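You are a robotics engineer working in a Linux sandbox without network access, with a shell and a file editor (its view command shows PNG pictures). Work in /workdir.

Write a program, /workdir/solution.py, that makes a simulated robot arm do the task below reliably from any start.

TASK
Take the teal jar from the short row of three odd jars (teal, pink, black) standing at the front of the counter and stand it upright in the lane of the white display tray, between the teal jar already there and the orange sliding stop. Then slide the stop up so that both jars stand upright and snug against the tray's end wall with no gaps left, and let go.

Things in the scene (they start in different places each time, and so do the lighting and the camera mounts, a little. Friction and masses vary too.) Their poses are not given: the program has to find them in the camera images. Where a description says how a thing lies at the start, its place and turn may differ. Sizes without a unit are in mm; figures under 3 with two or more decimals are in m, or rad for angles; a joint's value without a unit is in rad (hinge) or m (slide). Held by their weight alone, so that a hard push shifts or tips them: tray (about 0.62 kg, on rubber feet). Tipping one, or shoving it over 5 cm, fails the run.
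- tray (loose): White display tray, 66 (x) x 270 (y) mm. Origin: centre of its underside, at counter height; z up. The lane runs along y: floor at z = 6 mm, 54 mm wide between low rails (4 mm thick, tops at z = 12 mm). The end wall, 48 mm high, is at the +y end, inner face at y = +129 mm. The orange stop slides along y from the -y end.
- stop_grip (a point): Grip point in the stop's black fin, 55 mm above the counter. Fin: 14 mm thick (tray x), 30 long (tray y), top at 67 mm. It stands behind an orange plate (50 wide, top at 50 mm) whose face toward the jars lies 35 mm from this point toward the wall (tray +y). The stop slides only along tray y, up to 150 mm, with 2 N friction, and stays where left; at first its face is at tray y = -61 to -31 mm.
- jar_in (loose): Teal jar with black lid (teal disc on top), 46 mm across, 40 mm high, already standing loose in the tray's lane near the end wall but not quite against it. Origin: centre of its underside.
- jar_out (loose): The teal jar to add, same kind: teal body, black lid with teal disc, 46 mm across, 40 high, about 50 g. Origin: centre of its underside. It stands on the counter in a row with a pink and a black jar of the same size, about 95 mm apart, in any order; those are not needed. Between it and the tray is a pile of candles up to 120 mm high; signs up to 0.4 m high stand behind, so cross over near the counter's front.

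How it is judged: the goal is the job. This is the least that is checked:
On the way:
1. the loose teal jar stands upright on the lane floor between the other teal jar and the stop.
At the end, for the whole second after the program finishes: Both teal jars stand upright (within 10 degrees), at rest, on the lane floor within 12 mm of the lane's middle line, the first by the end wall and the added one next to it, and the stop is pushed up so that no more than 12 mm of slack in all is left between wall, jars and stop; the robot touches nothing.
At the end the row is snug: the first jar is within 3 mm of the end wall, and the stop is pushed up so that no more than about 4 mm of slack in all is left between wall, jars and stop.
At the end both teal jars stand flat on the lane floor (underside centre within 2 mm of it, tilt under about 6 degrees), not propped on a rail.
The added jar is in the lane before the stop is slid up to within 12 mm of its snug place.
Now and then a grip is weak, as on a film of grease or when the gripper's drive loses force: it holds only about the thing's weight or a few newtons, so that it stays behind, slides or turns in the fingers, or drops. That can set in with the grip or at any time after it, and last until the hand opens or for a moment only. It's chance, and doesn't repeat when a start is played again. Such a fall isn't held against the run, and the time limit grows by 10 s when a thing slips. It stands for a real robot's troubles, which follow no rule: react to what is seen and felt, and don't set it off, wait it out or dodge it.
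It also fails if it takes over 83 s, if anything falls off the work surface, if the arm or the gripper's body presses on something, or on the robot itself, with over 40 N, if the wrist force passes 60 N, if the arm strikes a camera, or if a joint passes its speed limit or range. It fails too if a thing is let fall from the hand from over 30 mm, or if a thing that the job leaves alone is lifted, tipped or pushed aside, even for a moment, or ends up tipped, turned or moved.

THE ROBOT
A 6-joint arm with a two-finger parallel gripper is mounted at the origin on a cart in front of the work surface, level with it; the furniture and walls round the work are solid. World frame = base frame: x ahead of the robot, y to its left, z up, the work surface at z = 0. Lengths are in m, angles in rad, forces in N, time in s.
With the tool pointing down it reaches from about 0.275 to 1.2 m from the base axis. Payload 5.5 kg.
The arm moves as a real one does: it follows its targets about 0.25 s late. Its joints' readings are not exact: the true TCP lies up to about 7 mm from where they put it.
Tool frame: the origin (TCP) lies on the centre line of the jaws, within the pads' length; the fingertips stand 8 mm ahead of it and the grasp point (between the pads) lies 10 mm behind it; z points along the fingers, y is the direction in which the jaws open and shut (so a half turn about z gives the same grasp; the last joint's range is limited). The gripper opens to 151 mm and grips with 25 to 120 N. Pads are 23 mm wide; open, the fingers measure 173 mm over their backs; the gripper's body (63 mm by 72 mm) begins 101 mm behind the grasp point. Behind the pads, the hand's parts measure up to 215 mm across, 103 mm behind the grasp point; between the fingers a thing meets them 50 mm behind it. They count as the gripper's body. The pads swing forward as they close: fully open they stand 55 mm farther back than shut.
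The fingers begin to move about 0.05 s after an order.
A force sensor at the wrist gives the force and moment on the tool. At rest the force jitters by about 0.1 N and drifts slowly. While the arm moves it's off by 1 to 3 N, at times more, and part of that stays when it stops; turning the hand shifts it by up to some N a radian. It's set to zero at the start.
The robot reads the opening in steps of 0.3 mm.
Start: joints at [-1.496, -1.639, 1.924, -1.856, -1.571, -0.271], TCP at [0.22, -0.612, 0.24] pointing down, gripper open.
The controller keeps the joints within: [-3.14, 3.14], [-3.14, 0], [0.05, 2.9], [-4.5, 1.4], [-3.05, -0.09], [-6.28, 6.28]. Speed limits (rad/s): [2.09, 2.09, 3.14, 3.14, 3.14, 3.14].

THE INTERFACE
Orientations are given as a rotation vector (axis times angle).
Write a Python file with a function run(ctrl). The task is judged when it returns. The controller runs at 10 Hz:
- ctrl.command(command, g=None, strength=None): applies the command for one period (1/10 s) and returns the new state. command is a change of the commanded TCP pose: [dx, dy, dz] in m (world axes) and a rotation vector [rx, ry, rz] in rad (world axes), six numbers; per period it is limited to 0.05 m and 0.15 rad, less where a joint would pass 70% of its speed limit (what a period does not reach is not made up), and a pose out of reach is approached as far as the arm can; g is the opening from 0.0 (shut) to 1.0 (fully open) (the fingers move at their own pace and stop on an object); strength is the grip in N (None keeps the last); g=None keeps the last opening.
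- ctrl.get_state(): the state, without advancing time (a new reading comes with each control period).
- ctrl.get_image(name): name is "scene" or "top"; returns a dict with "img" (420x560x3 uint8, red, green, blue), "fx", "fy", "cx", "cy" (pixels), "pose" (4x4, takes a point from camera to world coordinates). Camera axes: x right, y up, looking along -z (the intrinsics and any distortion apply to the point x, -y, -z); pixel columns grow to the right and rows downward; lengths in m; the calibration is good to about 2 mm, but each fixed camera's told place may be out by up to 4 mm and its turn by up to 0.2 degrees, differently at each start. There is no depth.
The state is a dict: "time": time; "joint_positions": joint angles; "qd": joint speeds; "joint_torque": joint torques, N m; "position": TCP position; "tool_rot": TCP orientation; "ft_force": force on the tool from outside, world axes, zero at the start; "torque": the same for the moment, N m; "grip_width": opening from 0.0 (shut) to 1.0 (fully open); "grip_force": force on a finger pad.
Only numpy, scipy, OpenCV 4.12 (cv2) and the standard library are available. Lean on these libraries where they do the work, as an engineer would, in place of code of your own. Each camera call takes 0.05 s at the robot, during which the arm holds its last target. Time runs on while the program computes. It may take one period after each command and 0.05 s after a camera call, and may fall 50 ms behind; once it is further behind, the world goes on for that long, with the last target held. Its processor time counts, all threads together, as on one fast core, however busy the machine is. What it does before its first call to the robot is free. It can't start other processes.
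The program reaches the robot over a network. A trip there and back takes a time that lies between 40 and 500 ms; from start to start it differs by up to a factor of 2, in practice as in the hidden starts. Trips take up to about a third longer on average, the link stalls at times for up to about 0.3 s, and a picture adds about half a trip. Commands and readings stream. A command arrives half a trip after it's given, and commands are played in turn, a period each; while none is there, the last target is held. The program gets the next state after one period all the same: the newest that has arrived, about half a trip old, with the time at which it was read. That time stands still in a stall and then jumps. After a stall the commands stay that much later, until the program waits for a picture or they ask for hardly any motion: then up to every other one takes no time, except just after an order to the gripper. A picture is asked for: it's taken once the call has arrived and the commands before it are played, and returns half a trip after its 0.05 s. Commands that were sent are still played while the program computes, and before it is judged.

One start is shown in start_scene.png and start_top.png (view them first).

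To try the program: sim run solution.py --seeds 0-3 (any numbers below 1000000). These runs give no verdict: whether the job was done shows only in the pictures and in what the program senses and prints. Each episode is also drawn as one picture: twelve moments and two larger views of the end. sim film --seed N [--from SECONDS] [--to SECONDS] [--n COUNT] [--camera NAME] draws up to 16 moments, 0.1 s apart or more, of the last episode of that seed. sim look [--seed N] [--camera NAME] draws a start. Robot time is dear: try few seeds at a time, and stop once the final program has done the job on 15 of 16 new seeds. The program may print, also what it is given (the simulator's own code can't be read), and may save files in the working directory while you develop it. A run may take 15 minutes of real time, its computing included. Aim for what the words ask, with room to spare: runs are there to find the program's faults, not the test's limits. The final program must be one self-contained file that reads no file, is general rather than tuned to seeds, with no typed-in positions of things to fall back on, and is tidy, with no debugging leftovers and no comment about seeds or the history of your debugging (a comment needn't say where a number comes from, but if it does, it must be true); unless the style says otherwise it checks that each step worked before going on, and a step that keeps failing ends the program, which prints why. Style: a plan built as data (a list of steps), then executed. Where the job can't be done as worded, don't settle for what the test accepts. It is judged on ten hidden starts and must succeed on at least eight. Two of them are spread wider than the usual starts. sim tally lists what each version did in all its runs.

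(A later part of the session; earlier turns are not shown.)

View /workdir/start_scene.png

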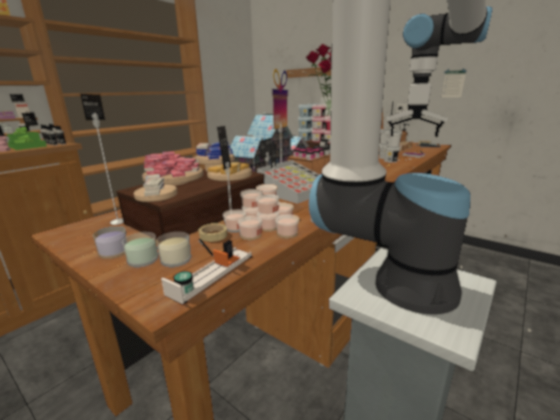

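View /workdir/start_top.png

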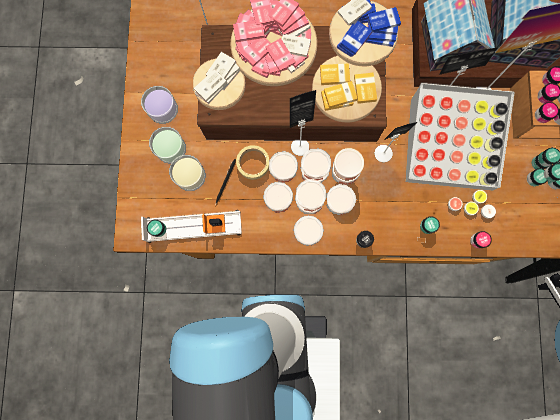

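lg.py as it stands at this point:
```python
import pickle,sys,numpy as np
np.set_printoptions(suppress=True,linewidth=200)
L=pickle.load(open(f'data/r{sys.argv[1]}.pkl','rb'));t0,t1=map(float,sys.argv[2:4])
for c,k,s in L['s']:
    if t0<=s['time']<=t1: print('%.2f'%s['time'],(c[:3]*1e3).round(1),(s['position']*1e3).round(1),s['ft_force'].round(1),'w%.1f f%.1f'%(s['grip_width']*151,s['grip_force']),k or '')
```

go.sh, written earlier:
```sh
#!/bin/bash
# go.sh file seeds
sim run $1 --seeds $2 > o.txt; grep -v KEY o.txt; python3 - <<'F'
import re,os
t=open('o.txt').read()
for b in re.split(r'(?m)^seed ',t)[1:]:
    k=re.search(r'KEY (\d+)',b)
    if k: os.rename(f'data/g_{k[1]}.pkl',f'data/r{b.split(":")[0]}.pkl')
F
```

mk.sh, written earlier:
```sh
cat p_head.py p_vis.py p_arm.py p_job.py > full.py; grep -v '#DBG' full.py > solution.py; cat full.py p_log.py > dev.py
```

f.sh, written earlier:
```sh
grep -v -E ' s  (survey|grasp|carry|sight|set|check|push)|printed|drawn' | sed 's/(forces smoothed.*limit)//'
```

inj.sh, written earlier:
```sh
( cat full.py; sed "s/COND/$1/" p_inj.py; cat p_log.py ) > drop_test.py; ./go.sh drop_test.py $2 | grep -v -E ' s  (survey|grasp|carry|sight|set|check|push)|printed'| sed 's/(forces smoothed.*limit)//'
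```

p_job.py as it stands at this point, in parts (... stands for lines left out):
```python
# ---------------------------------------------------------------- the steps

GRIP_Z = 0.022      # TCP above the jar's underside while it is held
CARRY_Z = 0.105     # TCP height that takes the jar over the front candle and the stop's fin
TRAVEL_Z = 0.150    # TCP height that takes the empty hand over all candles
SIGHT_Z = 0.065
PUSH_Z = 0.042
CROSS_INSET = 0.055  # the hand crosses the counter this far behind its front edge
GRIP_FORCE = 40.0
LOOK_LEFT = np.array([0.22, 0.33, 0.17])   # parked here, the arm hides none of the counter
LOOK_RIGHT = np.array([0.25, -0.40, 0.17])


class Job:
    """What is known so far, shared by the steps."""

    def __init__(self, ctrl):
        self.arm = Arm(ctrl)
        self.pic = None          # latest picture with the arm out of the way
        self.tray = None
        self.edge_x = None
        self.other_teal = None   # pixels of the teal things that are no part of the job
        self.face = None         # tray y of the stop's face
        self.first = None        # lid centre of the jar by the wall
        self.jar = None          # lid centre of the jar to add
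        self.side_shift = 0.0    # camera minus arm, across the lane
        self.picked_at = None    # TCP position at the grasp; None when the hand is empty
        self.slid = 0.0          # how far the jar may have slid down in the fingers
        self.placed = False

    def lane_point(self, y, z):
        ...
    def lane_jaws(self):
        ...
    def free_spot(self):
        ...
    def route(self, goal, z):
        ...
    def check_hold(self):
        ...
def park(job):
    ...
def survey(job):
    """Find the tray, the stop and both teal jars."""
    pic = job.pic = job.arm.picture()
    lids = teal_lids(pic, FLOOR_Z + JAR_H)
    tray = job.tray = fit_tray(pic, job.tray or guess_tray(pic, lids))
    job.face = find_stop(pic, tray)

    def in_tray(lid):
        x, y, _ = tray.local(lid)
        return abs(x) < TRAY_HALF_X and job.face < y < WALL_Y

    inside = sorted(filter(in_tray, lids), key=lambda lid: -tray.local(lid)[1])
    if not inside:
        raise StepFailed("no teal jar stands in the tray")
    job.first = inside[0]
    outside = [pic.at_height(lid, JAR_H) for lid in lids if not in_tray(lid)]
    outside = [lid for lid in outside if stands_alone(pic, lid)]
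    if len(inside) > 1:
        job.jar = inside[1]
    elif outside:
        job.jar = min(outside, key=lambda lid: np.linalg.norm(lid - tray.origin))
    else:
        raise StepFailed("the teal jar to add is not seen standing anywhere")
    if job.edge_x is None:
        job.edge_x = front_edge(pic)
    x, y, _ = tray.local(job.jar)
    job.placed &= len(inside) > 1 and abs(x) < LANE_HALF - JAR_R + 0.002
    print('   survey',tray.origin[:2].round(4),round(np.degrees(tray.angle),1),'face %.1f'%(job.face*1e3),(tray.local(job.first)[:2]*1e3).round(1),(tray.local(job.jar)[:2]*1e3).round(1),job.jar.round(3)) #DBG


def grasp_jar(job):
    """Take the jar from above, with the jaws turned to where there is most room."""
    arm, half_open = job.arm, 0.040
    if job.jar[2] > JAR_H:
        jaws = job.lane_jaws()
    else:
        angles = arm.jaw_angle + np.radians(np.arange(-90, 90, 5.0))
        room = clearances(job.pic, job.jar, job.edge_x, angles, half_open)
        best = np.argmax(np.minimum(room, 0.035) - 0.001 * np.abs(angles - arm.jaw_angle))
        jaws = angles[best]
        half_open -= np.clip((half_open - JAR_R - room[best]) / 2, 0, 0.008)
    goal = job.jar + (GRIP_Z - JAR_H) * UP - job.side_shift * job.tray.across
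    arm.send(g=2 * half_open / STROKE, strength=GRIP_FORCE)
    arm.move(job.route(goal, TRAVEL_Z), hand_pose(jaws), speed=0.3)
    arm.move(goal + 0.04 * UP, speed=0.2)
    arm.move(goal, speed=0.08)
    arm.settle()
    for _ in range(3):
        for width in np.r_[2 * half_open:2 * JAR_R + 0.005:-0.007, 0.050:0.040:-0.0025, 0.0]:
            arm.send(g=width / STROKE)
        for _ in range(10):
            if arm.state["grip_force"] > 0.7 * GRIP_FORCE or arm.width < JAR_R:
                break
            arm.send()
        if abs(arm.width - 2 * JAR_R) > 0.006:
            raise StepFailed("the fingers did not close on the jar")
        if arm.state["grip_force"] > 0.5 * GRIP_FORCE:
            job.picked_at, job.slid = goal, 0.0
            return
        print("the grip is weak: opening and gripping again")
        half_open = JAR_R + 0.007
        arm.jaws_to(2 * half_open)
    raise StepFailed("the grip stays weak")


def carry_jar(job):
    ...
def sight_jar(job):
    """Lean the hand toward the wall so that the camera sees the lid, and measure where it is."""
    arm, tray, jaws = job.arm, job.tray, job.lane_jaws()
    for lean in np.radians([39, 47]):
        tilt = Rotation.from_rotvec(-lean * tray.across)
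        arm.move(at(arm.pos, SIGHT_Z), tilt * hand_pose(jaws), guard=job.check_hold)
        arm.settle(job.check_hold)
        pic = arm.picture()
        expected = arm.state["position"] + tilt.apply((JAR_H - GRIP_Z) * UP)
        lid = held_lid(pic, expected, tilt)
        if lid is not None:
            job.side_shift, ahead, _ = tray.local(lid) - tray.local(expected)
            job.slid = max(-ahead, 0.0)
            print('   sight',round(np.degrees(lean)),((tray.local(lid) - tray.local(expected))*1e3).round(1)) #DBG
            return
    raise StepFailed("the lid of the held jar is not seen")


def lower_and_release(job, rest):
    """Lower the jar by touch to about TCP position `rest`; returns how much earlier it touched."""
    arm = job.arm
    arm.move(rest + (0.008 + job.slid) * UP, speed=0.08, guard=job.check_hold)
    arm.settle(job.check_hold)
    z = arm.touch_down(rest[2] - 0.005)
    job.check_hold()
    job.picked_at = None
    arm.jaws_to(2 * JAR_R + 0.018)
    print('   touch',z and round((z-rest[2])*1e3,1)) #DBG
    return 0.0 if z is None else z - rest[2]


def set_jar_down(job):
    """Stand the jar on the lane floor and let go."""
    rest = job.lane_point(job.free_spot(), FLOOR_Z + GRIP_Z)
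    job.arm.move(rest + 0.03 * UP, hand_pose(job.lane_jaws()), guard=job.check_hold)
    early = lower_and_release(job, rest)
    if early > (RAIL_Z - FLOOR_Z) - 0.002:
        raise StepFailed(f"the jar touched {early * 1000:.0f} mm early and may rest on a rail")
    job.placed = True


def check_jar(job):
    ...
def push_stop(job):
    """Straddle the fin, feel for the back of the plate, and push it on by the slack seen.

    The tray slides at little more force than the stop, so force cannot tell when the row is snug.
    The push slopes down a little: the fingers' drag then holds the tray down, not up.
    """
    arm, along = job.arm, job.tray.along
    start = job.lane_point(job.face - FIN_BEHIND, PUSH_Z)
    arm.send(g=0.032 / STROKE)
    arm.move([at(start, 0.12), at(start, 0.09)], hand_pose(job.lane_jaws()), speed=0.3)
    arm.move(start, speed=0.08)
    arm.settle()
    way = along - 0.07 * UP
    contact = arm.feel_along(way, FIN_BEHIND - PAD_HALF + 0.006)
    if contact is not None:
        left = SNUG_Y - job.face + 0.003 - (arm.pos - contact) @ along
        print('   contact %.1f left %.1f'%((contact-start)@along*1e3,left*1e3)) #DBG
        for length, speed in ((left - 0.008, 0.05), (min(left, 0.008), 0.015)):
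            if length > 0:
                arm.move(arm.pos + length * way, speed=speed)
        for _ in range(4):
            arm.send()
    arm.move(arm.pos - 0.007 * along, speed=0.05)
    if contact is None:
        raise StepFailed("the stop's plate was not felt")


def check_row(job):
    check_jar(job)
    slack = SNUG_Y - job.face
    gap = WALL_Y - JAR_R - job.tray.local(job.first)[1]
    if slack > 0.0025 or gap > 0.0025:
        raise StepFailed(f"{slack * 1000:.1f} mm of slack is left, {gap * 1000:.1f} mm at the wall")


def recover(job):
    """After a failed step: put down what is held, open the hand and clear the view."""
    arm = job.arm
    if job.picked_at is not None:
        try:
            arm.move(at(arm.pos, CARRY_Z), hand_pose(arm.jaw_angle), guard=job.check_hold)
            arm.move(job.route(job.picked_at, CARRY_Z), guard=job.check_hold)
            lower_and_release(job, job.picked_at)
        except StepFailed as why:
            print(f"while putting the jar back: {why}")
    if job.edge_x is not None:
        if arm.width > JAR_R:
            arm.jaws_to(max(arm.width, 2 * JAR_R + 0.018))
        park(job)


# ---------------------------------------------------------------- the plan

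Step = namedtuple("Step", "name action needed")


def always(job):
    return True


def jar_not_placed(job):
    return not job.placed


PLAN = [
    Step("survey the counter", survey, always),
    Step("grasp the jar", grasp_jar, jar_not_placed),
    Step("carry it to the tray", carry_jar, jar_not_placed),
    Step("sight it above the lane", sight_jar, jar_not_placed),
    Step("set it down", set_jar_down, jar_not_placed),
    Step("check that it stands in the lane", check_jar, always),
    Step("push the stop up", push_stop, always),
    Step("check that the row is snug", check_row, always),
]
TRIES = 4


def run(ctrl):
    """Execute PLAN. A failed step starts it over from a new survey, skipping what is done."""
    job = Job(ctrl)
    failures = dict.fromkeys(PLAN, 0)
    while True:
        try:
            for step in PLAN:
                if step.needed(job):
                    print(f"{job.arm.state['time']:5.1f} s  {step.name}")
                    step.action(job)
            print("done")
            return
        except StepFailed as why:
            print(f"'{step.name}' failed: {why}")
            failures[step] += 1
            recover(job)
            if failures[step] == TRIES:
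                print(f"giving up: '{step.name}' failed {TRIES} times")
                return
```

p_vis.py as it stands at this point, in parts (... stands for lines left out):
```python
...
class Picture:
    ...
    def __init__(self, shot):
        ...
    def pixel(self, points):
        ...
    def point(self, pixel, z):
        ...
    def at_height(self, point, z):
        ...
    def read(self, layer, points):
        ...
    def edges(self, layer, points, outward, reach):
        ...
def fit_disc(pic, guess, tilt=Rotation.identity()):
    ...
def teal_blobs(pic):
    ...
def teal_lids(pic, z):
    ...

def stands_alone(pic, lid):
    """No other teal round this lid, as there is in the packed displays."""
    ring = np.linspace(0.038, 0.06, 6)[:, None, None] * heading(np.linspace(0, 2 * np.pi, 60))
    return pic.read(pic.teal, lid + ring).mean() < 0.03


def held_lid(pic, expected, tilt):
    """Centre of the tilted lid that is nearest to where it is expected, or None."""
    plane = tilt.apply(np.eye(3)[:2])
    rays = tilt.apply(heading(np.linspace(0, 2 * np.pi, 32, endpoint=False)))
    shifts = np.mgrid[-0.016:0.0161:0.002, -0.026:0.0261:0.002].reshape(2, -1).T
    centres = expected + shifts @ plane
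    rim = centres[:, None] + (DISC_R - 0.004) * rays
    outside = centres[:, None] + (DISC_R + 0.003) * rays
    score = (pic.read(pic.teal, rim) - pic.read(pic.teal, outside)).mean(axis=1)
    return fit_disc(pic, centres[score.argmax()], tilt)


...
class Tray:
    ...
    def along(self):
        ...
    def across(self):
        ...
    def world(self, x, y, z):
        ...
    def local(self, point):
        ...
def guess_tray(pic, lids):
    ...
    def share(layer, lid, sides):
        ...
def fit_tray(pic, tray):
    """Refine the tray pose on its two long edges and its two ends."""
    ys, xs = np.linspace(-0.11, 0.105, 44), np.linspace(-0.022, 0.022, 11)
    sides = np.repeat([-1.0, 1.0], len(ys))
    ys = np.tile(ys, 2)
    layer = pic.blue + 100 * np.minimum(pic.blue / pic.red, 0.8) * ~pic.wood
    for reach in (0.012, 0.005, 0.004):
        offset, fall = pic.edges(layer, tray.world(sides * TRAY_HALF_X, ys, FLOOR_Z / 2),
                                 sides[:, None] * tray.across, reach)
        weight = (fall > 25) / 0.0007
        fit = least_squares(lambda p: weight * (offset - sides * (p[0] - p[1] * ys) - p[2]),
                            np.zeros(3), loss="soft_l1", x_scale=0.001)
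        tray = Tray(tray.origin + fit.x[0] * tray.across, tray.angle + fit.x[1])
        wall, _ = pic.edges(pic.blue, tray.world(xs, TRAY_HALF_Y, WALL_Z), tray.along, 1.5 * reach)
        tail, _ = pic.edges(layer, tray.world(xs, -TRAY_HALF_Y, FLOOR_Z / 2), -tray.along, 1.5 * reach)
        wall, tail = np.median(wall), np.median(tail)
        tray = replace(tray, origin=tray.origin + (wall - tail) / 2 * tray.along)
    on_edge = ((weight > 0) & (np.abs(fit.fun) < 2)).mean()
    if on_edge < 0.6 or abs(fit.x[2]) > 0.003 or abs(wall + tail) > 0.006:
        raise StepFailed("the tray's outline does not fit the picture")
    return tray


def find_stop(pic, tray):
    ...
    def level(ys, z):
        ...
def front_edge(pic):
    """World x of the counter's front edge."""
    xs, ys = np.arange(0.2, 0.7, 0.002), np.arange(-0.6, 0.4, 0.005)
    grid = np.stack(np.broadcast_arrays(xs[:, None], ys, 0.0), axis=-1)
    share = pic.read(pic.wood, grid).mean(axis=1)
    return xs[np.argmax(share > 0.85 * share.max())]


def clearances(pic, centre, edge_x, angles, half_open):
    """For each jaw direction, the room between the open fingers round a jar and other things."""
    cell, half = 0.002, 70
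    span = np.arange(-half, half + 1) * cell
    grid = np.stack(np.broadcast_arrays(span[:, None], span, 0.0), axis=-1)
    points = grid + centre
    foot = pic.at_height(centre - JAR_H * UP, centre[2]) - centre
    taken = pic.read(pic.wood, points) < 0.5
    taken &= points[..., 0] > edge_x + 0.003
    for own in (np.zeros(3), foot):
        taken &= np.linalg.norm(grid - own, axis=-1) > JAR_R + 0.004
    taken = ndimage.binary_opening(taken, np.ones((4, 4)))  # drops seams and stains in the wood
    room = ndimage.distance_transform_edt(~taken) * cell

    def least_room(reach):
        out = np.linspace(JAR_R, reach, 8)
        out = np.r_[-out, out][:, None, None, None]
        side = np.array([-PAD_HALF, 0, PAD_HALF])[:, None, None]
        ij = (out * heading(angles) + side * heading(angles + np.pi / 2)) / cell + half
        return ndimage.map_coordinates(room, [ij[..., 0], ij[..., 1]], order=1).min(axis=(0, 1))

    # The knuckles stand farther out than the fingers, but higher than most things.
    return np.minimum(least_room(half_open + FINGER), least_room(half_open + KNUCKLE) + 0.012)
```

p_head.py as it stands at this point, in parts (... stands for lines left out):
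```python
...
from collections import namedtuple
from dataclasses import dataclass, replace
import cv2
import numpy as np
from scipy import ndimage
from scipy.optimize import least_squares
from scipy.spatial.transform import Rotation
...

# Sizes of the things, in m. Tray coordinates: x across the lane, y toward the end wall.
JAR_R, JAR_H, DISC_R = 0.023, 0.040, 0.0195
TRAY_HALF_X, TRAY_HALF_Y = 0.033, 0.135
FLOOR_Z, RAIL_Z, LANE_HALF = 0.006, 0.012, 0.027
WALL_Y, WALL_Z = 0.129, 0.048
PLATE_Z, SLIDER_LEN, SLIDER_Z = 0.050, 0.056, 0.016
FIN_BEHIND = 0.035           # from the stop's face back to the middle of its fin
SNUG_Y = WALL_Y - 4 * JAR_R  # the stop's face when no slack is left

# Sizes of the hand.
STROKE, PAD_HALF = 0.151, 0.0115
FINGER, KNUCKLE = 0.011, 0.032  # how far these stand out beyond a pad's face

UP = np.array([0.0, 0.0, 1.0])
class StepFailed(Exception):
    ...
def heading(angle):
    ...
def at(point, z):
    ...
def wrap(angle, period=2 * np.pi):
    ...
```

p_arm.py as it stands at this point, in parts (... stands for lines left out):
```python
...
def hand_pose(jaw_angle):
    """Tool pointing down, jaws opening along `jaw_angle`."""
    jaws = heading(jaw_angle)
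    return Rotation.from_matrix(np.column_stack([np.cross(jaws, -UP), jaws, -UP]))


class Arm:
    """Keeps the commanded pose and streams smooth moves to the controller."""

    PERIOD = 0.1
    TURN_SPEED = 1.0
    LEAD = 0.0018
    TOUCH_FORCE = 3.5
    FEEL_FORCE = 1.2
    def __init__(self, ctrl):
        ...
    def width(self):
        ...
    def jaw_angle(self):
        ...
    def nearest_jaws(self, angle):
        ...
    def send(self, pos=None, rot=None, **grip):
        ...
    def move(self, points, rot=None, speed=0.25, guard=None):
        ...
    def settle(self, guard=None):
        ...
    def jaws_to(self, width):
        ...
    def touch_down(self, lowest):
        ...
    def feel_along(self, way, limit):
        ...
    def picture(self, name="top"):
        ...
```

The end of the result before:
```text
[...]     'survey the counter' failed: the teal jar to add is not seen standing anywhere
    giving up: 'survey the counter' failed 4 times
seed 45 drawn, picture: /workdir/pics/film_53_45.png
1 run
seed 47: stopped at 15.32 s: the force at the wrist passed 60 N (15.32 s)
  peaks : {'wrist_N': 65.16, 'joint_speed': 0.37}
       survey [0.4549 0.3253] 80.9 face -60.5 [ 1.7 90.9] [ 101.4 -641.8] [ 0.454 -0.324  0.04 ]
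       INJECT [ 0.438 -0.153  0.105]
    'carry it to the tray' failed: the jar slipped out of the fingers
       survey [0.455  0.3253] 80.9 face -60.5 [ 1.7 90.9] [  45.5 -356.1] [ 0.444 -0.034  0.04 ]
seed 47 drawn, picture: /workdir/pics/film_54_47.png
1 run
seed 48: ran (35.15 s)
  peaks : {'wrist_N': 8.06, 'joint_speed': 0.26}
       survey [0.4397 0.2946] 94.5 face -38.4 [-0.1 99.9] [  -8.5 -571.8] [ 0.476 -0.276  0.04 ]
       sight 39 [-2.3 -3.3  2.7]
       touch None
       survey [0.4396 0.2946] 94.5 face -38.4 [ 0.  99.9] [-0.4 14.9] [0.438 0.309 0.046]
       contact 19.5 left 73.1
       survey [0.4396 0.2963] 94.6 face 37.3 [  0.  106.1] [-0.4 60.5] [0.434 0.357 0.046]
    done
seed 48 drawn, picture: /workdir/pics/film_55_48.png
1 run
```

```bash
cd /workdir; python3 -c "
import pickle,cv2,numpy as np
o=[]
for s in (45,47):
  L=pickle.load(open(f'data/r{s}.pkl','rb'))
  T=[r['img'] for n,k,r in L['i'] if n=='top']
  o.append(cv2.resize(T[1][140:280,100:560],None,fx=3.4,fy=3.4,interpolation=cv2.INTER_CUBIC))
cv2.imwrite('a.png',np.vstack(o)[...,::-1])"; sim film --seed 47 --from 7.3 --to 9.5 --n 12
```

View /workdir/a.png

View /workdir/pics/film_54_47.png

```text
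picture: /workdir/pics/part_0_47.png
```

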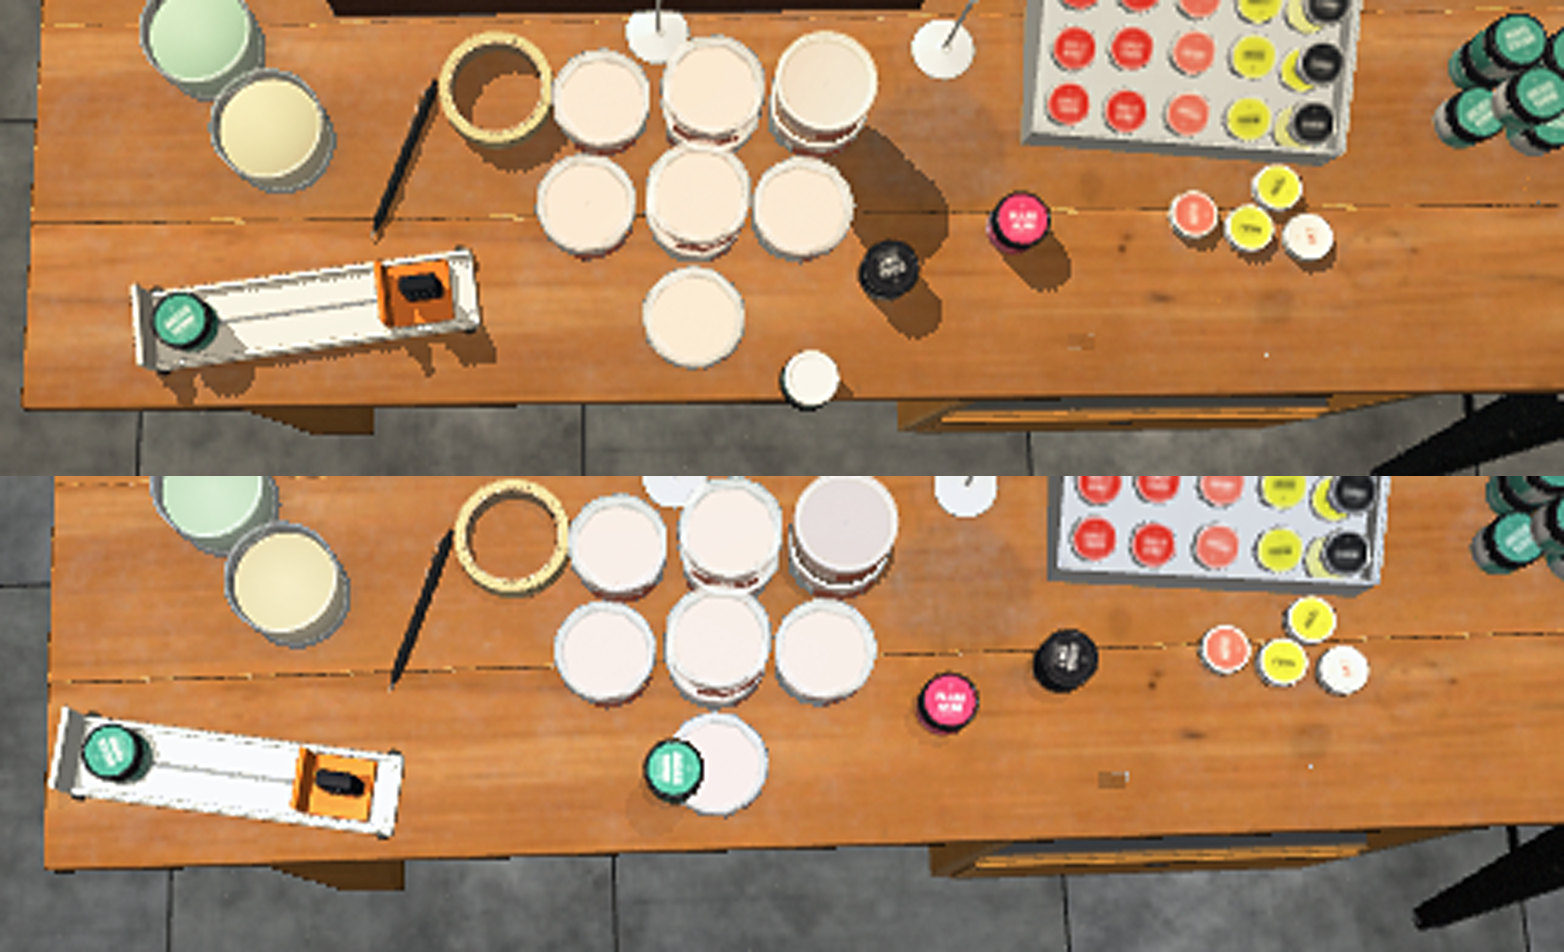

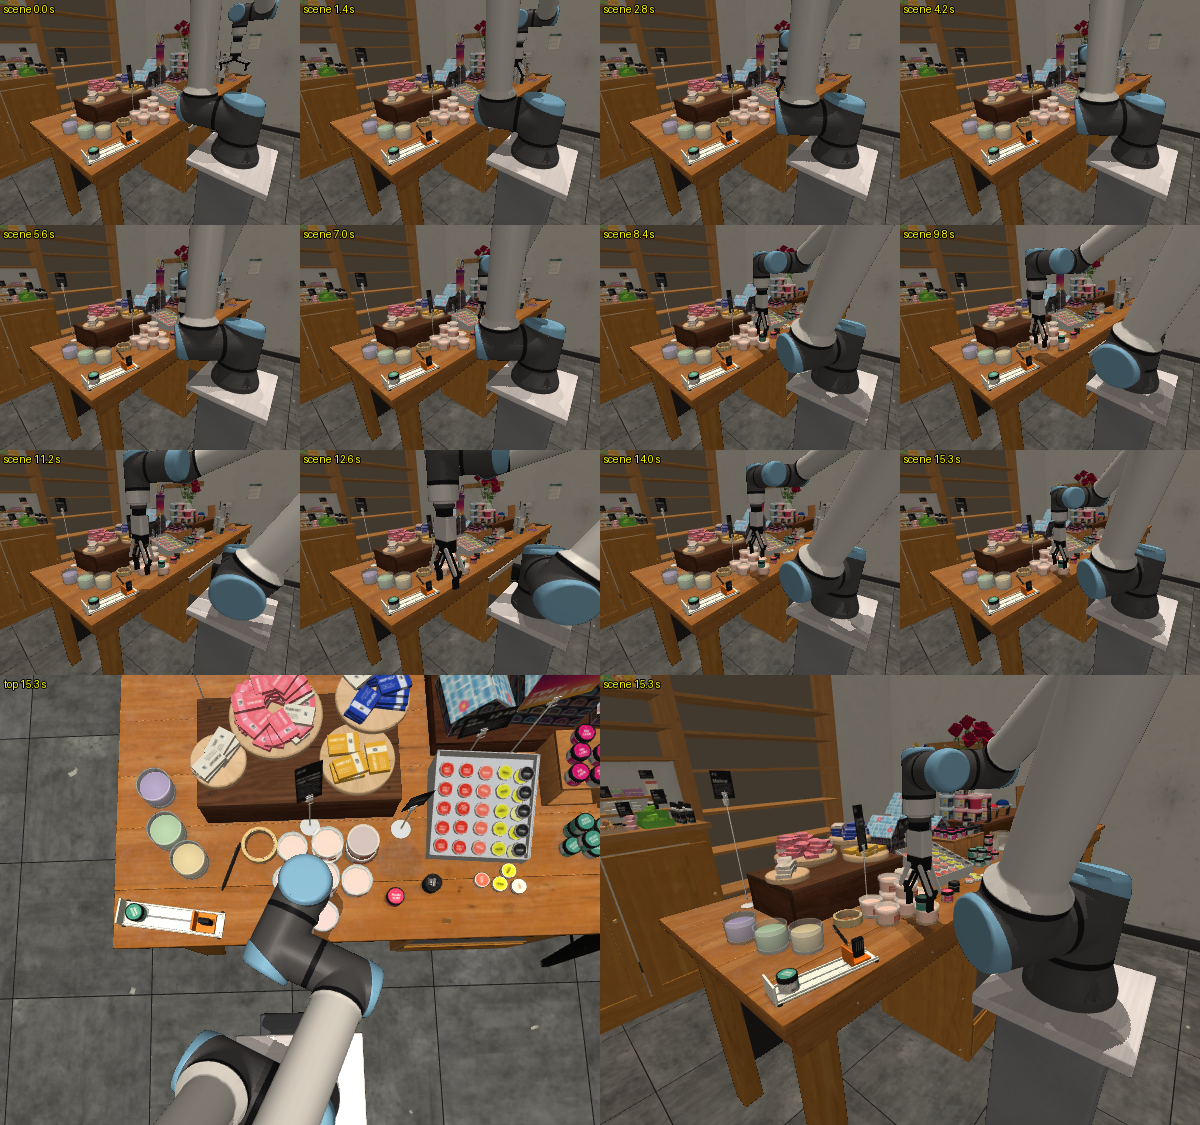

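```bash
cd /workdir; python3 lg.py 47 14.9 16 ; python3 - <<'E'
s=open('p_job.py').read()
def R(a,b):
    global s
    assert a in s,a
    s=s.replace(a,b)
R("CROSS_INSET = 0.055 ","CROSS_INSET = 0.060 ")
R('''        self.other_teal = None   # pixels of the teal things that are no part of the job
''','''        self.first_pic = None    # the scene before anything was moved
''')
R('''        self.edge_x = None
''','''        self.edge_x = None       # world x of the counter's front edge
''')
R('''    outside = [pic.at_height(lid, JAR_H) for lid in lids if not in_tray(lid)]
    outside = [lid for lid in outside if stands_alone(pic, lid)]
''','''    if job.first_pic is None:
        job.first_pic, job.edge_x = pic, front_edge(pic)
    outside = [lid for lid in lids if not in_tray(lid) and stands_alone(pic, lid)]
''')
R('''        job.jar = min(outside, key=lambda lid: np.linalg.norm(lid - tray.origin))
''','''        lid = min(outside, key=lambda lid: np.linalg.norm(lid - tray.origin))
        job.jar = pic.at_height(lid, JAR_H + ground_height(job.first_pic, lid))
''')
R('''        raise StepFailed("the teal jar to add is not seen standing anywhere")
    if job.edge_x is None:
        job.edge_x = front_edge(pic)
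''','''        raise StepFailed("the teal jar to add is not seen standing upright anywhere")
''')
R('''    if job.jar[2] > JAR_H:
        jaws = job.lane_jaws()
''','''    if job.jar[2] > JAR_H + RAIL_Z:  # dropped on a candle: the rest of the pile is behind it
        jaws = arm.nearest_jaws(np.pi / 2)
    elif job.jar[2] > JAR_H + FLOOR_Z / 2:
        jaws = job.lane_jaws()
''')
R('''    raise StepFailed("the lid of the held jar is not seen")''','''    job.slid = 0.01
    raise StepFailed("the lid of the held jar is not seen")''')
R("(0.008 + job.slid)","(0.010 + job.slid)")
R("rest + 0.03 * UP","rest + 0.035 * UP")
R("FIN_BEHIND - PAD_HALF + 0.006","FIN_BEHIND - PAD_HALF + 0.010")
i=s.index('def recover')
s=s[:i]+'''def recover(job):
    """After a failed step: put back what is held, open the hand and clear the view."""
    arm = job.arm
    try:
        if job.picked_at is not None:
            arm.move(at(arm.pos, CARRY_Z), hand_pose(arm.jaw_angle), guard=job.check_hold)
            arm.move(job.route(job.picked_at, CARRY_Z), guard=job.check_hold)
            lower_and_release(job, job.picked_at)
        elif arm.state["grip_force"] > 0 and arm.width > JAR_R:
            arm.jaws_to(RELEASE_WIDTH)
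    except StepFailed as why:
        print(f"while recovering: {why}")
    park(job)


# ---------------------------------------------------------------- the plan

Step = namedtuple("Step", "name action needed tries")


def always(job):
    return True


def jar_not_placed(job):
    return not job.placed


PLAN = [
    Step("survey the counter", survey, always, 3),
    Step("grasp the jar", grasp_jar, jar_not_placed, 3),
    Step("carry it to the tray", carry_jar, jar_not_placed, 4),
    Step("sight it above the lane", sight_jar, jar_not_placed, 3),
    Step("set it down", set_jar_down, jar_not_placed, 3),
    Step("check that it stands in the lane", check_jar, always, 3),
    Step("push the stop up", push_stop, always, 3),
    Step("check that the row is snug", check_row, always, 3),
]


def run(ctrl):
    """Execute PLAN. A failed step starts it over from a new survey, skipping what is done."""
    job = Job(ctrl)
    failures = dict.fromkeys(PLAN, 0)
    while True:
        try:
            for step in PLAN:
                if step.needed(job):
                    print(f"{job.arm.state['time']:5.1f} s  {step.name}")
                    step.action(job)
            print("done: both jars stand snug in the tray")
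            return
        except StepFailed as why:
            print(f"'{step.name}' failed: {why}")
            failures[step] += 1
            recover(job)
            if failures[step] == step.tries:
                print(f"giving up: '{step.name}' failed {step.tries} times")
                return
'''
R("arm.jaws_to(2 * JAR_R + 0.018)","arm.jaws_to(RELEASE_WIDTH)")
R("GRIP_FORCE = 40.0\n","GRIP_FORCE = 40.0\nRELEASE_WIDTH = 2 * JAR_R + 0.018\n")
open('p_job.py','w').write(s)
s=open('p_vis.py').read()
R('''def held_lid''','''def ground_height(before, lid):
    """Height of what the jar with this lid stands on: a candle, if one was seen there before."""
    patch = np.linspace(0, 0.012, 4)[:, None, None] * heading(np.linspace(0, 2 * np.pi, 16))
    was_there = before.read(before.teal, lid + 1.5 * patch).mean() > 0.05
    return CANDLE_H if not was_there and before.read(before.pale, lid + patch).mean() > 0.25 else 0.0


def held_lid''')
open('p_vis.py','w').write(s)
s=open('p_head.py').read()
R("FIN_BEHIND =","CANDLE_H = 0.052\nFIN_BEHIND =")
open('p_head.py','w').write(s)
s=open('p_arm.py').read()
R("TOUCH_FORCE = 3.5","TOUCH_FORCE = 2.2")
open('p_arm.py','w').write(s)
E
sh mk.sh; mkdir -p looks; time (for s in $(seq 100 259); do f=$(sim look --seed $s --camera top | awk '{print $2}'); mv $f looks/$s.png; done)
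```

```bash
cd /workdir; cat > t3.py <<'E'
import full as F,pickle,glob,cv2,numpy as np
from scipy.spatial.transform import Rotation as Ro
C=[pickle.load(open(f,'rb'))['top'] for f in glob.glob('data/s*.pkl')]
P=np.eye(4);P[:3,3]=np.mean([c['pose'][:3,3] for c in C],0);P[:3,:3]=Ro.from_matrix([c['pose'][:3,:3] for c in C]).mean().as_matrix()
F.print=lambda *a:None
o=[]
for f in sorted(glob.glob('looks/*.png')):
    sh=dict(C[0],pose=P,img=cv2.imread(f)[...,::-1])
    class K:
        def get_state(s):return dict(position=[0,0,0],tool_rot=[0,0,0])
        def get_image(s,n):return sh
    j=F.Job(K())
    try:F.survey(j)
    except F.StepFailed as e: print(f,e);continue
    c=F.clearances(j.pic,j.jar,j.edge_x,np.radians(np.arange(0,180,5.)),.04).max()
    v=[*j.tray.origin[:2],np.degrees(j.tray.angle),j.face,*j.tray.local(j.first)[:2],*j.jar,j.edge_x,c,j.jar[0]-j.edge_x];o.append(v)
    if c<.015 or not -.063<j.face<-.029 or j.jar[1]<-.55 or j.jar[2]>.041 or j.jar[0]-j.edge_x>.2:print(f,np.round(v,3))
np.set_printoptions(suppress=True,precision=3,linewidth=200);print(len(o));print(np.min(o,0));print(np.max(o,0))
E
python3 t3.py
```

```text
15.00 [ 0.  0. -5.] [443.9 -33.7  79.2] [-0.5  1.4 -1.5] w79.9 f0.0 
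15.07 [ 0.   0.  -6.7] [443.9 -33.7  73.5] [-1.4  1.2  2.3] w79.9 f0.0 
15.20 [ 0.   0.  -6.7] [443.7 -33.5  65.7] [-7.7  5.5 13.5] w79.9 f5.5 

real	8m50.856s
user	0m7.442s
sys	0m2.328s
```

```text
looks/147.png [ 4.210e-01  2.150e-01  9.224e+01 -5.200e-02  1.000e-03  9.100e-02
  4.280e-01 -1.450e-01  4.000e-02  3.720e-01  1.400e-02  5.600e-02]
looks/189.png [ 4.56000e-01  2.69000e-01  1.00404e+02 -5.70000e-02 -2.00000e-03
  1.00000e-01  5.91000e-01 -3.08000e-01  4.00000e-02  3.90000e-01
  1.70000e-02  2.01000e-01]
looks/222.png [ 4.5000e-01  2.1600e-01  9.8922e+01 -4.7000e-02  2.0000e-03  8.7000e-02
  5.7500e-01 -2.6800e-01  4.0000e-02  3.7400e-01  1.8000e-02  2.0100e-01]
looks/223.png the tray's outline does not fit the picture
159
[ 0.399  0.099 75.734 -0.061 -0.003  0.085  0.393 -0.515  0.04   0.354  0.014 -0.016]
[  0.513   0.344 101.782  -0.031   0.003   0.104   0.591  -0.137   0.04    0.456   0.094   0.201]
```

```bash
cd /workdir; cat >> t3.py <<'E'
E
sed -i 's/if c<.015 or/if j.edge_x>.41 or c<.015 or/; s/^F.print/np.set_printoptions(suppress=True,precision=3,linewidth=200)\nF.print/' t3.py; python3 t3.py | tee o3.txt; python3 -c "
import cv2,numpy as np,re
fs=re.findall(r'looks/\d+.png',open('o3.txt').read())[:6]
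cv2.imwrite('a.png',np.vstack([cv2.resize(cv2.imread(f)[150:275,80:560],None,fx=2.6,fy=2.6,interpolation=cv2.INTER_CUBIC) for f in fs]))"
```

View /workdir/a.png

```text
looks/147.png [ 0.421  0.215 92.24  -0.052  0.001  0.091  0.428 -0.145  0.04   0.372  0.014  0.056]
looks/189.png [  0.456   0.269 100.404  -0.057  -0.002   0.1     0.591  -0.308   0.04    0.39    0.017   0.201]
looks/201.png [ 0.399  0.211 94.99  -0.059 -0.001  0.093  0.44  -0.429  0.04   0.456  0.069 -0.016]
looks/222.png [ 0.45   0.216 98.922 -0.047  0.002  0.087  0.575 -0.268  0.04   0.374  0.018  0.201]
looks/223.png the tray's outline does not fit the picture
159
[ 0.399  0.099 75.734 -0.061 -0.003  0.085  0.393 -0.515  0.04   0.354  0.014 -0.016]
[  0.513   0.344 101.782  -0.031   0.003   0.104   0.591  -0.137   0.04    0.456   0.094   0.201]
```

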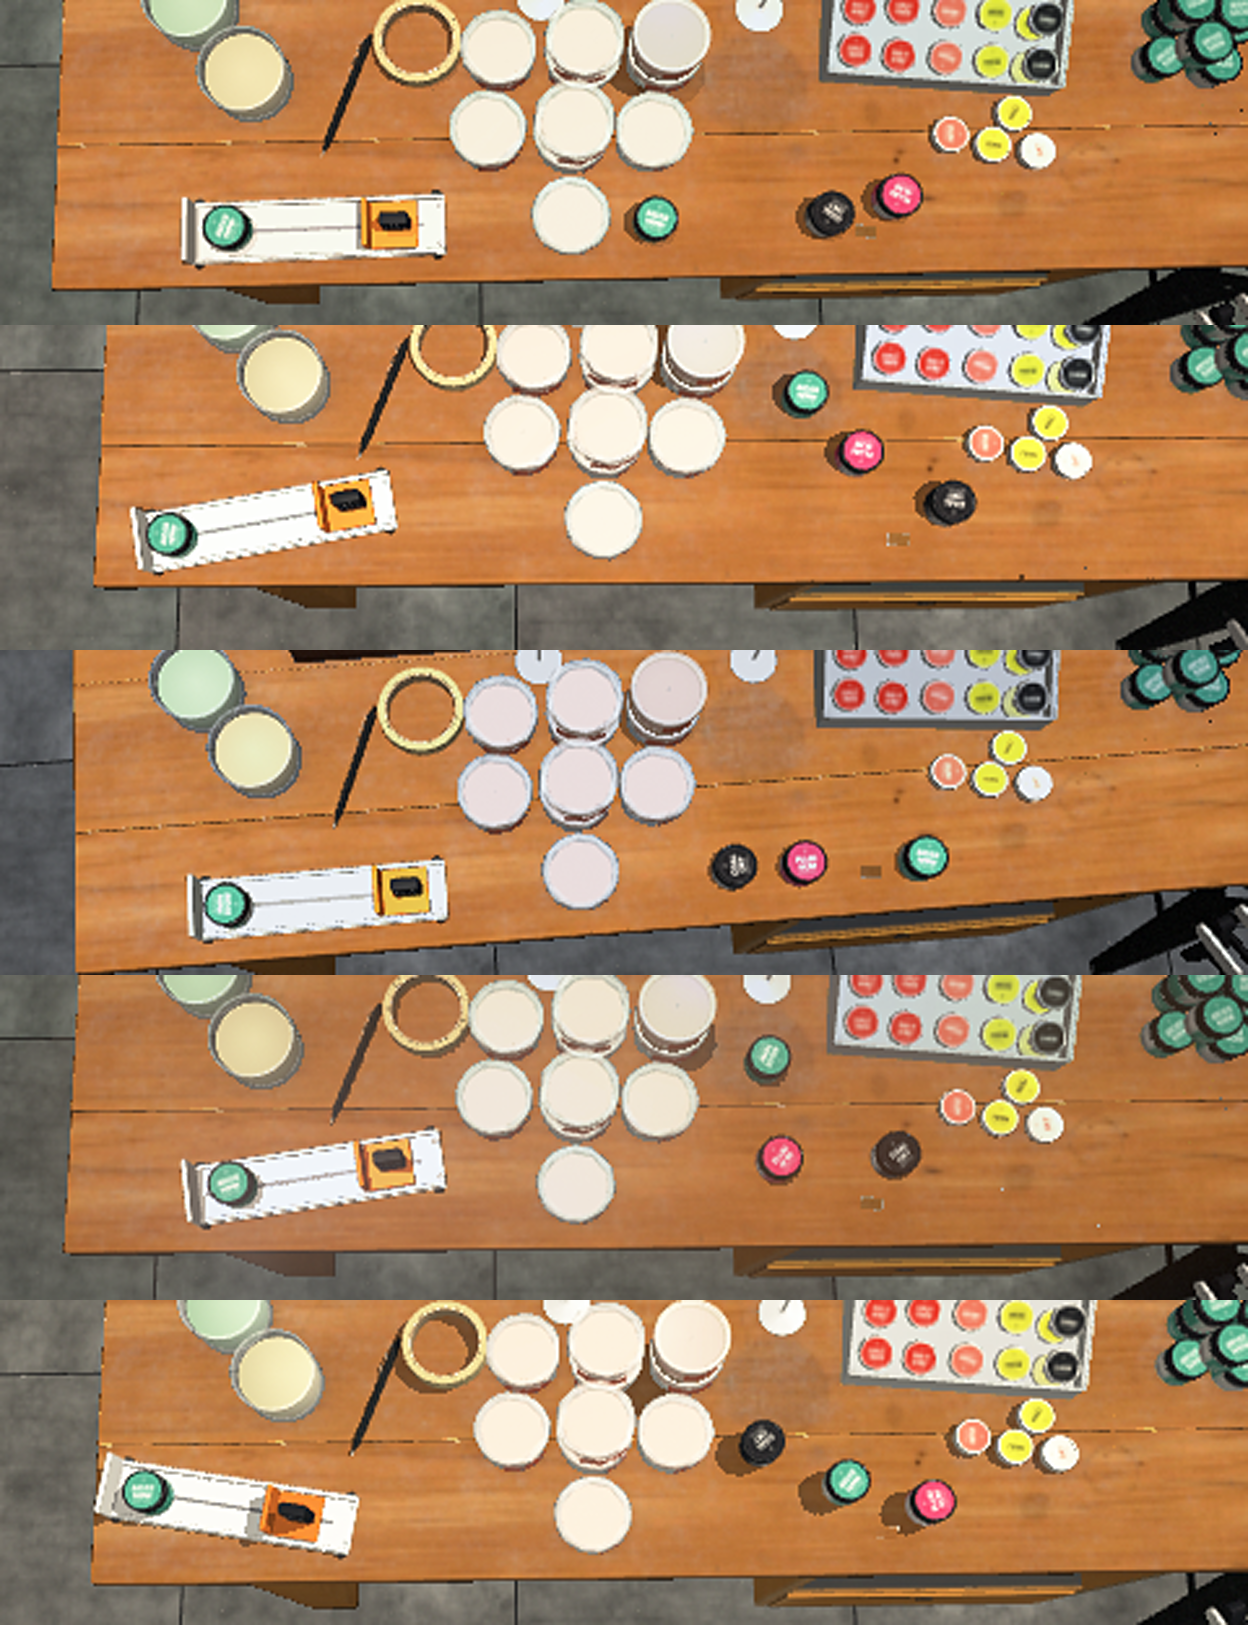

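```bash
cd /workdir; python3 - <<'E'
s=open('p_vis.py').read()
s=s.replace("    return xs[np.argmax(share > 0.85 * share.max())]","    return xs[ndimage.gaussian_filter1d(share, 2, order=1).argmax()]")
s=s.replace("KNUCKLE) + 0.012","KNUCKLE) + 0.009")
s=s.replace("    if on_edge < 0.6","    print('      fit %.2f %.1f %.1f %.1f'%(on_edge,fit.x[2]*1e3,wall*1e3,tail*1e3)) #DBG\n    if on_edge < 0.6")
open('p_vis.py','w').write(s)
E
sh mk.sh; ./go.sh dev.py 147,189,222,223 | sh f.sh; ls -t pics | head -4
```

```text
seed 147: ran (33.32 s)
  peaks : {'wrist_N': 19.0, 'joint_speed': 0.4}
          fit 0.92 -0.3 -1.0 -1.0
       survey [0.4357 0.1976] 91.2 face -50.7 [ 0.7 90.3] [  -7.8 -357.6] [ 0.436 -0.16   0.04 ]
       sight 39 [-6.1  2.6 -2.1]
       touch 0.9
          fit 0.92 -0.3 -1.0 -1.0
       survey [0.4357 0.1976] 91.2 face -50.7 [ 0.7 90.2] [-0.3 10.8] [0.435 0.208 0.046]
       contact 16.5 left 84.9
          fit 0.93 -0.3 -1.0 -0.7
       survey [0.4358 0.1997] 91.3 face 37.5 [  0.7 106.1] [-0.5 60.6] [0.434 0.26  0.046]
    done: both jars stand snug in the tray
seed 189: ran (34.32 s)
  peaks : {'wrist_N': 16.25, 'joint_speed': 0.31}
          fit 0.99 -0.1 -0.7 -1.0
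       survey [0.4529 0.2903] 100.2 face -57.2 [-1.6 99.6] [  27.9 -592.6] [ 0.585 -0.288  0.04 ]
       sight 39 [ 0.2 -2.3  1.9]
       touch 0.2
          fit 0.99 -0.1 -1.0 -0.7
       survey [0.4529 0.2901] 100.2 face -57.0 [-1.6 99.8] [-0.1  4.2] [0.452 0.294 0.046]
       contact 14.8 left 91.8
          fit 0.97 -0.1 -0.5 -0.7
       survey [0.4529 0.2905] 100.2 face 37.9 [ -2.1 106.1] [-0.1 60.8] [0.442 0.35  0.046]
    done: both jars stand snug in the tray
seed 222: ran (34.64 s)
  peaks : {'wrist_N': 18.14, 'joint_speed': 0.35}
          fit 0.93 -0.2 -1.0 -1.0
       survey [0.4582 0.2046] 98.6 face -46.6 [ 1.  86.9] [  48.4 -497.1] [ 0.58 -0.28  0.04]
       sight 39 [-4.1 -0.9  0.7]
       touch 0.2
          fit 0.92 -0.2 -1.0 -1.0
       survey [0.4583 0.2046] 98.6 face -46.6 [ 1.  86.9] [-0.3  6.5] [0.457 0.211 0.046]
       contact 17.1 left 81.3
          fit 0.91 -0.3 -1.0 -1.0
       survey [0.4582 0.2061] 98.7 face 37.3 [  1.2 105.8] [-0.4 60.3] [0.449 0.266 0.046]
    done: both jars stand snug in the tray
seed 223: ran (34.62 s)
  peaks : {'wrist_N': 15.43, 'joint_speed': 0.27}
          fit 1.00 -0.1 -0.2 -0.2
       survey [0.4644 0.3286] 80.3 face -44.6 [-2.6 87.7] [ 125.2 -655.1] [ 0.477 -0.338  0.04 ]
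       sight 39 [-1.5  1.  -0.8]
       touch 0.8
          fit 1.00 -0.1 -0.2 -0.2
       survey [0.4643 0.3286] 80.3 face -44.6 [-2.5 87.7] [-0.9  5.4] [0.464 0.334 0.046]
       contact 12.6 left 78.0
          fit 0.98 -0.1 -0.2 -0.2
       survey [0.4647 0.3303] 80.4 face 36.9 [ -2.9 106.3] [-1.  60.9] [0.474 0.391 0.046]
    done: both jars stand snug in the tray
4 run
film_59_223.png
film_59_222.png
film_59_189.png
film_59_147.png
```

```bash
cd /workdir; cat > t4.py <<'E'
import full as F,pickle,glob,cv2,numpy as np
from scipy.spatial.transform import Rotation as Ro
C=[pickle.load(open(f,'rb'))['top'] for f in glob.glob('data/s*.pkl')]
P=np.eye(4);P[:3,3]=np.mean([c['pose'][:3,3] for c in C],0);P[:3,:3]=Ro.from_matrix([c['pose'][:3,:3] for c in C]).mean().as_matrix()
pic=F.Picture(dict(C[0],pose=P,img=cv2.imread('looks/223.png')[...,::-1]))
g=F.guess_tray(pic,F.teal_lids(pic,.046));print(g)
try:print(F.fit_tray(pic,g))
except Exception as e:print(e)
E
python3 t4.py; cat > df.py <<'E'
import pickle,sys,cv2,numpy as np
o=[]
for s in sys.argv[1:]:
    T=[r['img'] for n,k,r in pickle.load(open(f'data/r{s}.pkl','rb'))['i'] if n=='top']
    a,b=T[0][80:262,90:540],T[-1][80:262,90:540]
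    d=np.clip(cv2.absdiff(a,b).astype(int)*3,0,255).astype('u1');b=b.copy();cv2.putText(b,s,(2,14),0,.5,(255,255,255))
    o.append(np.hstack([b,d]))
if len(o)%2:o.append(o[0]*0)
cv2.imwrite('a.png',np.vstack([np.hstack(o[k:k+2]) for k in range(0,len(o),2)])[...,::-1])
E
python3 df.py 147 189 222 223; sim film --seed 189 --from 2.5 --to 6 --n 4 --camera top
```

View /workdir/a.png

```text
Tray(origin=array([0.44225277, 0.29600328, 0.        ]), angle=np.float64(1.4311699866353502))
      fit 1.00 -0.8 -3.5 -3.5
the tray's outline does not fit the picture
picture: /workdir/pics/part_1_189.png
```

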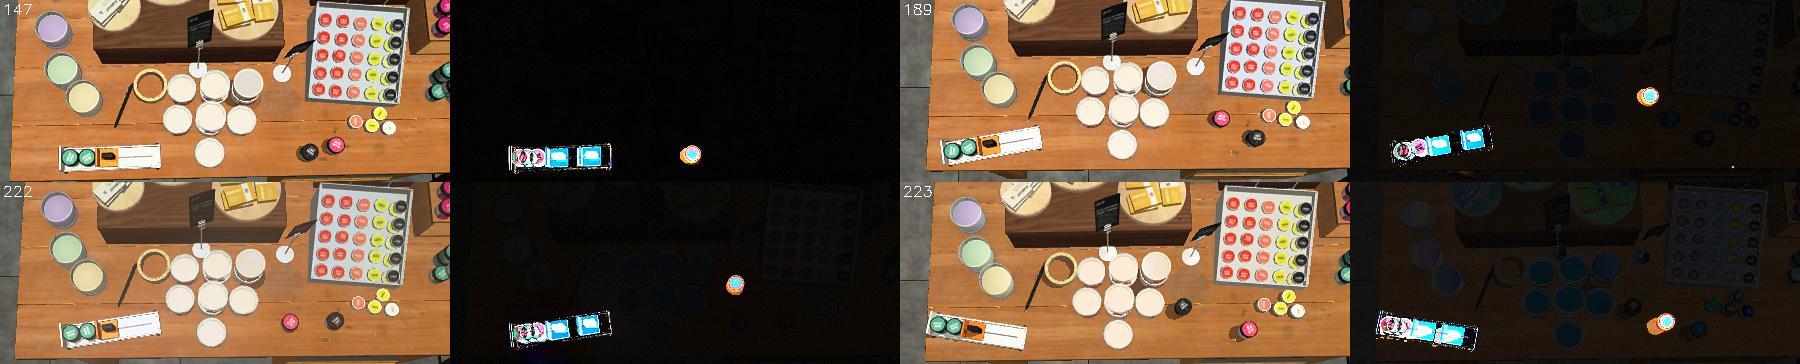

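```bash
cd /workdir; sed -i "/print('      fit/d" p_vis.py; sh mk.sh; sh inj.sh "p[1]>-.175 and p[2]>.1" 47 & 
wait; sh inj.sh "lean>25" 48-49;  sh inj.sh "p[2]>.05" 50; python3 df.py 47 48 49 50
```

View /workdir/a.png

```text
seed 47: ran (13.41 s)
  peaks : {'wrist_N': 7.83, 'joint_speed': 0.44}
       survey [0.4549 0.3253] 80.9 face -60.5 [ 1.7 90.9] [ 101.4 -641.8] [ 0.454 -0.324  0.04 ]
       INJECT [ 0.441 -0.172  0.105]
    'carry it to the tray' failed: the jar slipped out of the fingers
    'survey the counter' failed: the teal jar to add is not seen standing upright anywhere
    'survey the counter' failed: the teal jar to add is not seen standing upright anywhere
    'survey the counter' failed: the teal jar to add is not seen standing upright anywhere
    giving up: 'survey the counter' failed 3 times
seed 47 drawn, picture: /workdir/pics/film_60_47.png
1 run
seed 48: ran (43.41 s, 0.06 s of it while the program computed)
  peaks : {'wrist_N': 15.89, 'joint_speed': 0.38}
       survey [0.4397 0.2946] 94.5 face -38.4 [-0.1 99.9] [  -8.5 -571.8] [ 0.476 -0.276  0.04 ]
       INJECT [0.436 0.312 0.075]
    'sight it above the lane' failed: the jar slipped out of the fingers
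       survey [0.4396 0.2946] 94.5 face -38.4 [-0.  99.9] [ -1.4 -14.5] [0.439 0.28  0.046]
       sight 39 [-2.3 -0.4  0.3]
       touch 0.5
       survey [0.4396 0.2946] 94.5 face -38.4 [ 0.  99.9] [ 0.1 19. ] [0.438 0.314 0.046]
       contact 19.6 left 73.2
       survey [0.4396 0.2963] 94.6 face 37.3 [-1.000e-01  1.062e+02] [-0.1 60.7] [0.435 0.357 0.046]
    done: both jars stand snug in the tray
seed 49: ran (45.21 s, 0.07 s of it while the program computed)
  peaks : {'wrist_N': 14.97, 'joint_speed': 0.36}
       survey [0.457  0.2939] 92.8 face -47.9 [ 0.5 87.4] [  11.7 -537.7] [ 0.495 -0.243  0.04 ]
       INJECT [0.455 0.3   0.075]
    'sight it above the lane' failed: the jar slipped out of the fingers
       survey [0.4569 0.2954] 92.8 face -49.4 [ 0.5 85.9] [ -0.8 -24.3] [0.457 0.271 0.046]
       sight 39 [-1.   0.9 -0.7]
       touch 0.5
       survey [0.4569 0.2952] 92.8 face -49.3 [ 0.5 86. ] [-0.3  6.5] [0.456 0.302 0.046]
       contact 17.6 left 83.8
       survey [0.457  0.2971] 92.9 face 37.0 [  0.7 106.2] [-0.3 60.6] [0.454 0.358 0.046]
    done: both jars stand snug in the tray
seed 48 drawn, picture: /workdir/pics/film_62_48.png
seed 49 drawn, picture: /workdir/pics/film_62_49.png
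2 run
seed 50: ran (45.3 s)
  peaks : {'wrist_N': 7.76, 'joint_speed': 0.32}
       survey [0.4738 0.2143] 100.9 face -39.9 [-1.5 95.7] [-123.8 -462.5] [ 0.44  -0.263  0.04 ]
    'carry it to the tray' failed: the jar slipped out of the fingers
       survey [0.4738 0.2143] 100.9 face -39.9 [-1.5 95.7] [-124.4 -463.9] [ 0.439 -0.265  0.04 ]
       sight 39 [-9.  -6.8  5.5]
       touch -0.6
       survey [0.4738 0.2143] 100.9 face -40.0 [-1.5 95.8] [-0.8  6.9] [0.472 0.221 0.046]
       contact 16.9 left 73.7
       survey [0.4737 0.2157] 101.0 face 37.9 [ -1.6 106.1] [-1.2 60.4] [0.461 0.275 0.046]
    done: both jars stand snug in the tray
seed 50 drawn, picture: /workdir/pics/film_63_50.png
1 run
```

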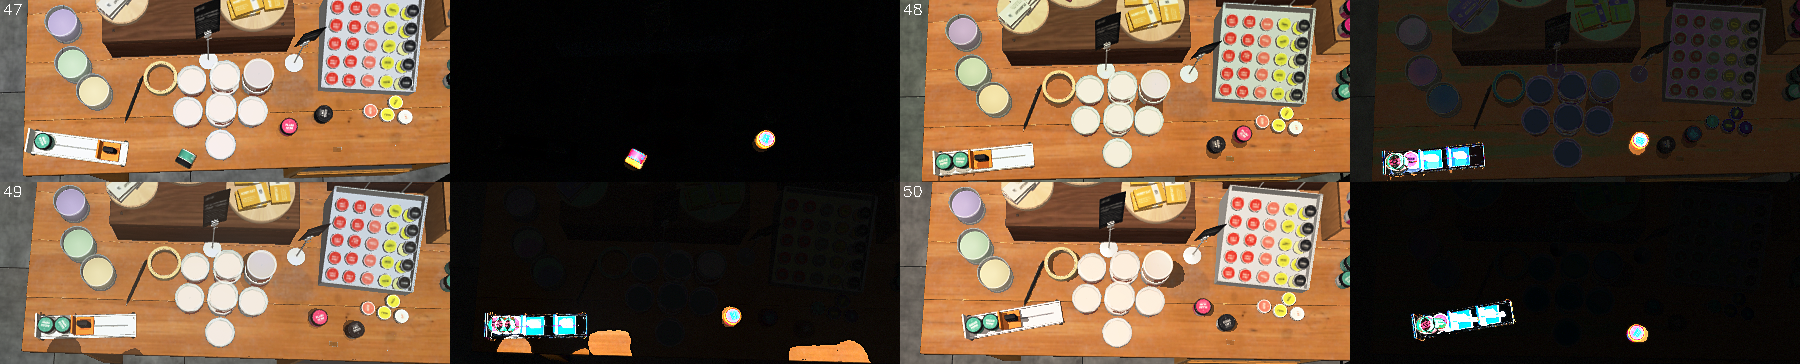

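```bash
cd /workdir; sh inj.sh "p[1]>-.2 and p[2]>.1" 47; sh inj.sh "p[1]>-.185 and p[2]>.1" 46;  python3 df.py 47 46
```

View /workdir/a.png

```text
seed 47: ran (13.41 s)
  peaks : {'wrist_N': 7.83, 'joint_speed': 0.44}
       survey [0.4549 0.3253] 80.9 face -60.5 [ 1.7 90.9] [ 101.4 -641.8] [ 0.454 -0.324  0.04 ]
       INJECT [ 0.441 -0.191  0.105]
    'carry it to the tray' failed: the jar slipped out of the fingers
    'survey the counter' failed: the teal jar to add is not seen standing upright anywhere
    'survey the counter' failed: the teal jar to add is not seen standing upright anywhere
    'survey the counter' failed: the teal jar to add is not seen standing upright anywhere
    giving up: 'survey the counter' failed 3 times
seed 47 drawn, picture: /workdir/pics/film_64_47.png
1 run
seed 46: ran (43.38 s)
  peaks : {'wrist_N': 14.93, 'joint_speed': 0.55}
       survey [0.4537 0.2299] 99.3 face -32.6 [-1.7 92.5] [ -56.4 -467.1] [ 0.474 -0.24   0.04 ]
       INJECT [ 0.444 -0.183  0.105]
    'carry it to the tray' failed: the jar slipped out of the fingers
       survey [0.4537 0.2299] 99.3 face -32.6 [-1.7 92.5] [ -61.5 -300.5] [ 0.442 -0.077  0.092]
       sight 39 [-1.3  0.9 -0.7]
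       touch -4.2
       survey [0.4537 0.2299] 99.3 face -32.6 [-1.7 92.5] [-0.8 14.2] [0.451 0.244 0.046]
       contact 19.6 left 67.4
       survey [0.4537 0.2311] 99.4 face 37.5 [ -1.9 106. ] [-1.  60.7] [0.443 0.291 0.046]
    done: both jars stand snug in the tray
seed 46 drawn, picture: /workdir/pics/film_65_46.png
1 run
```

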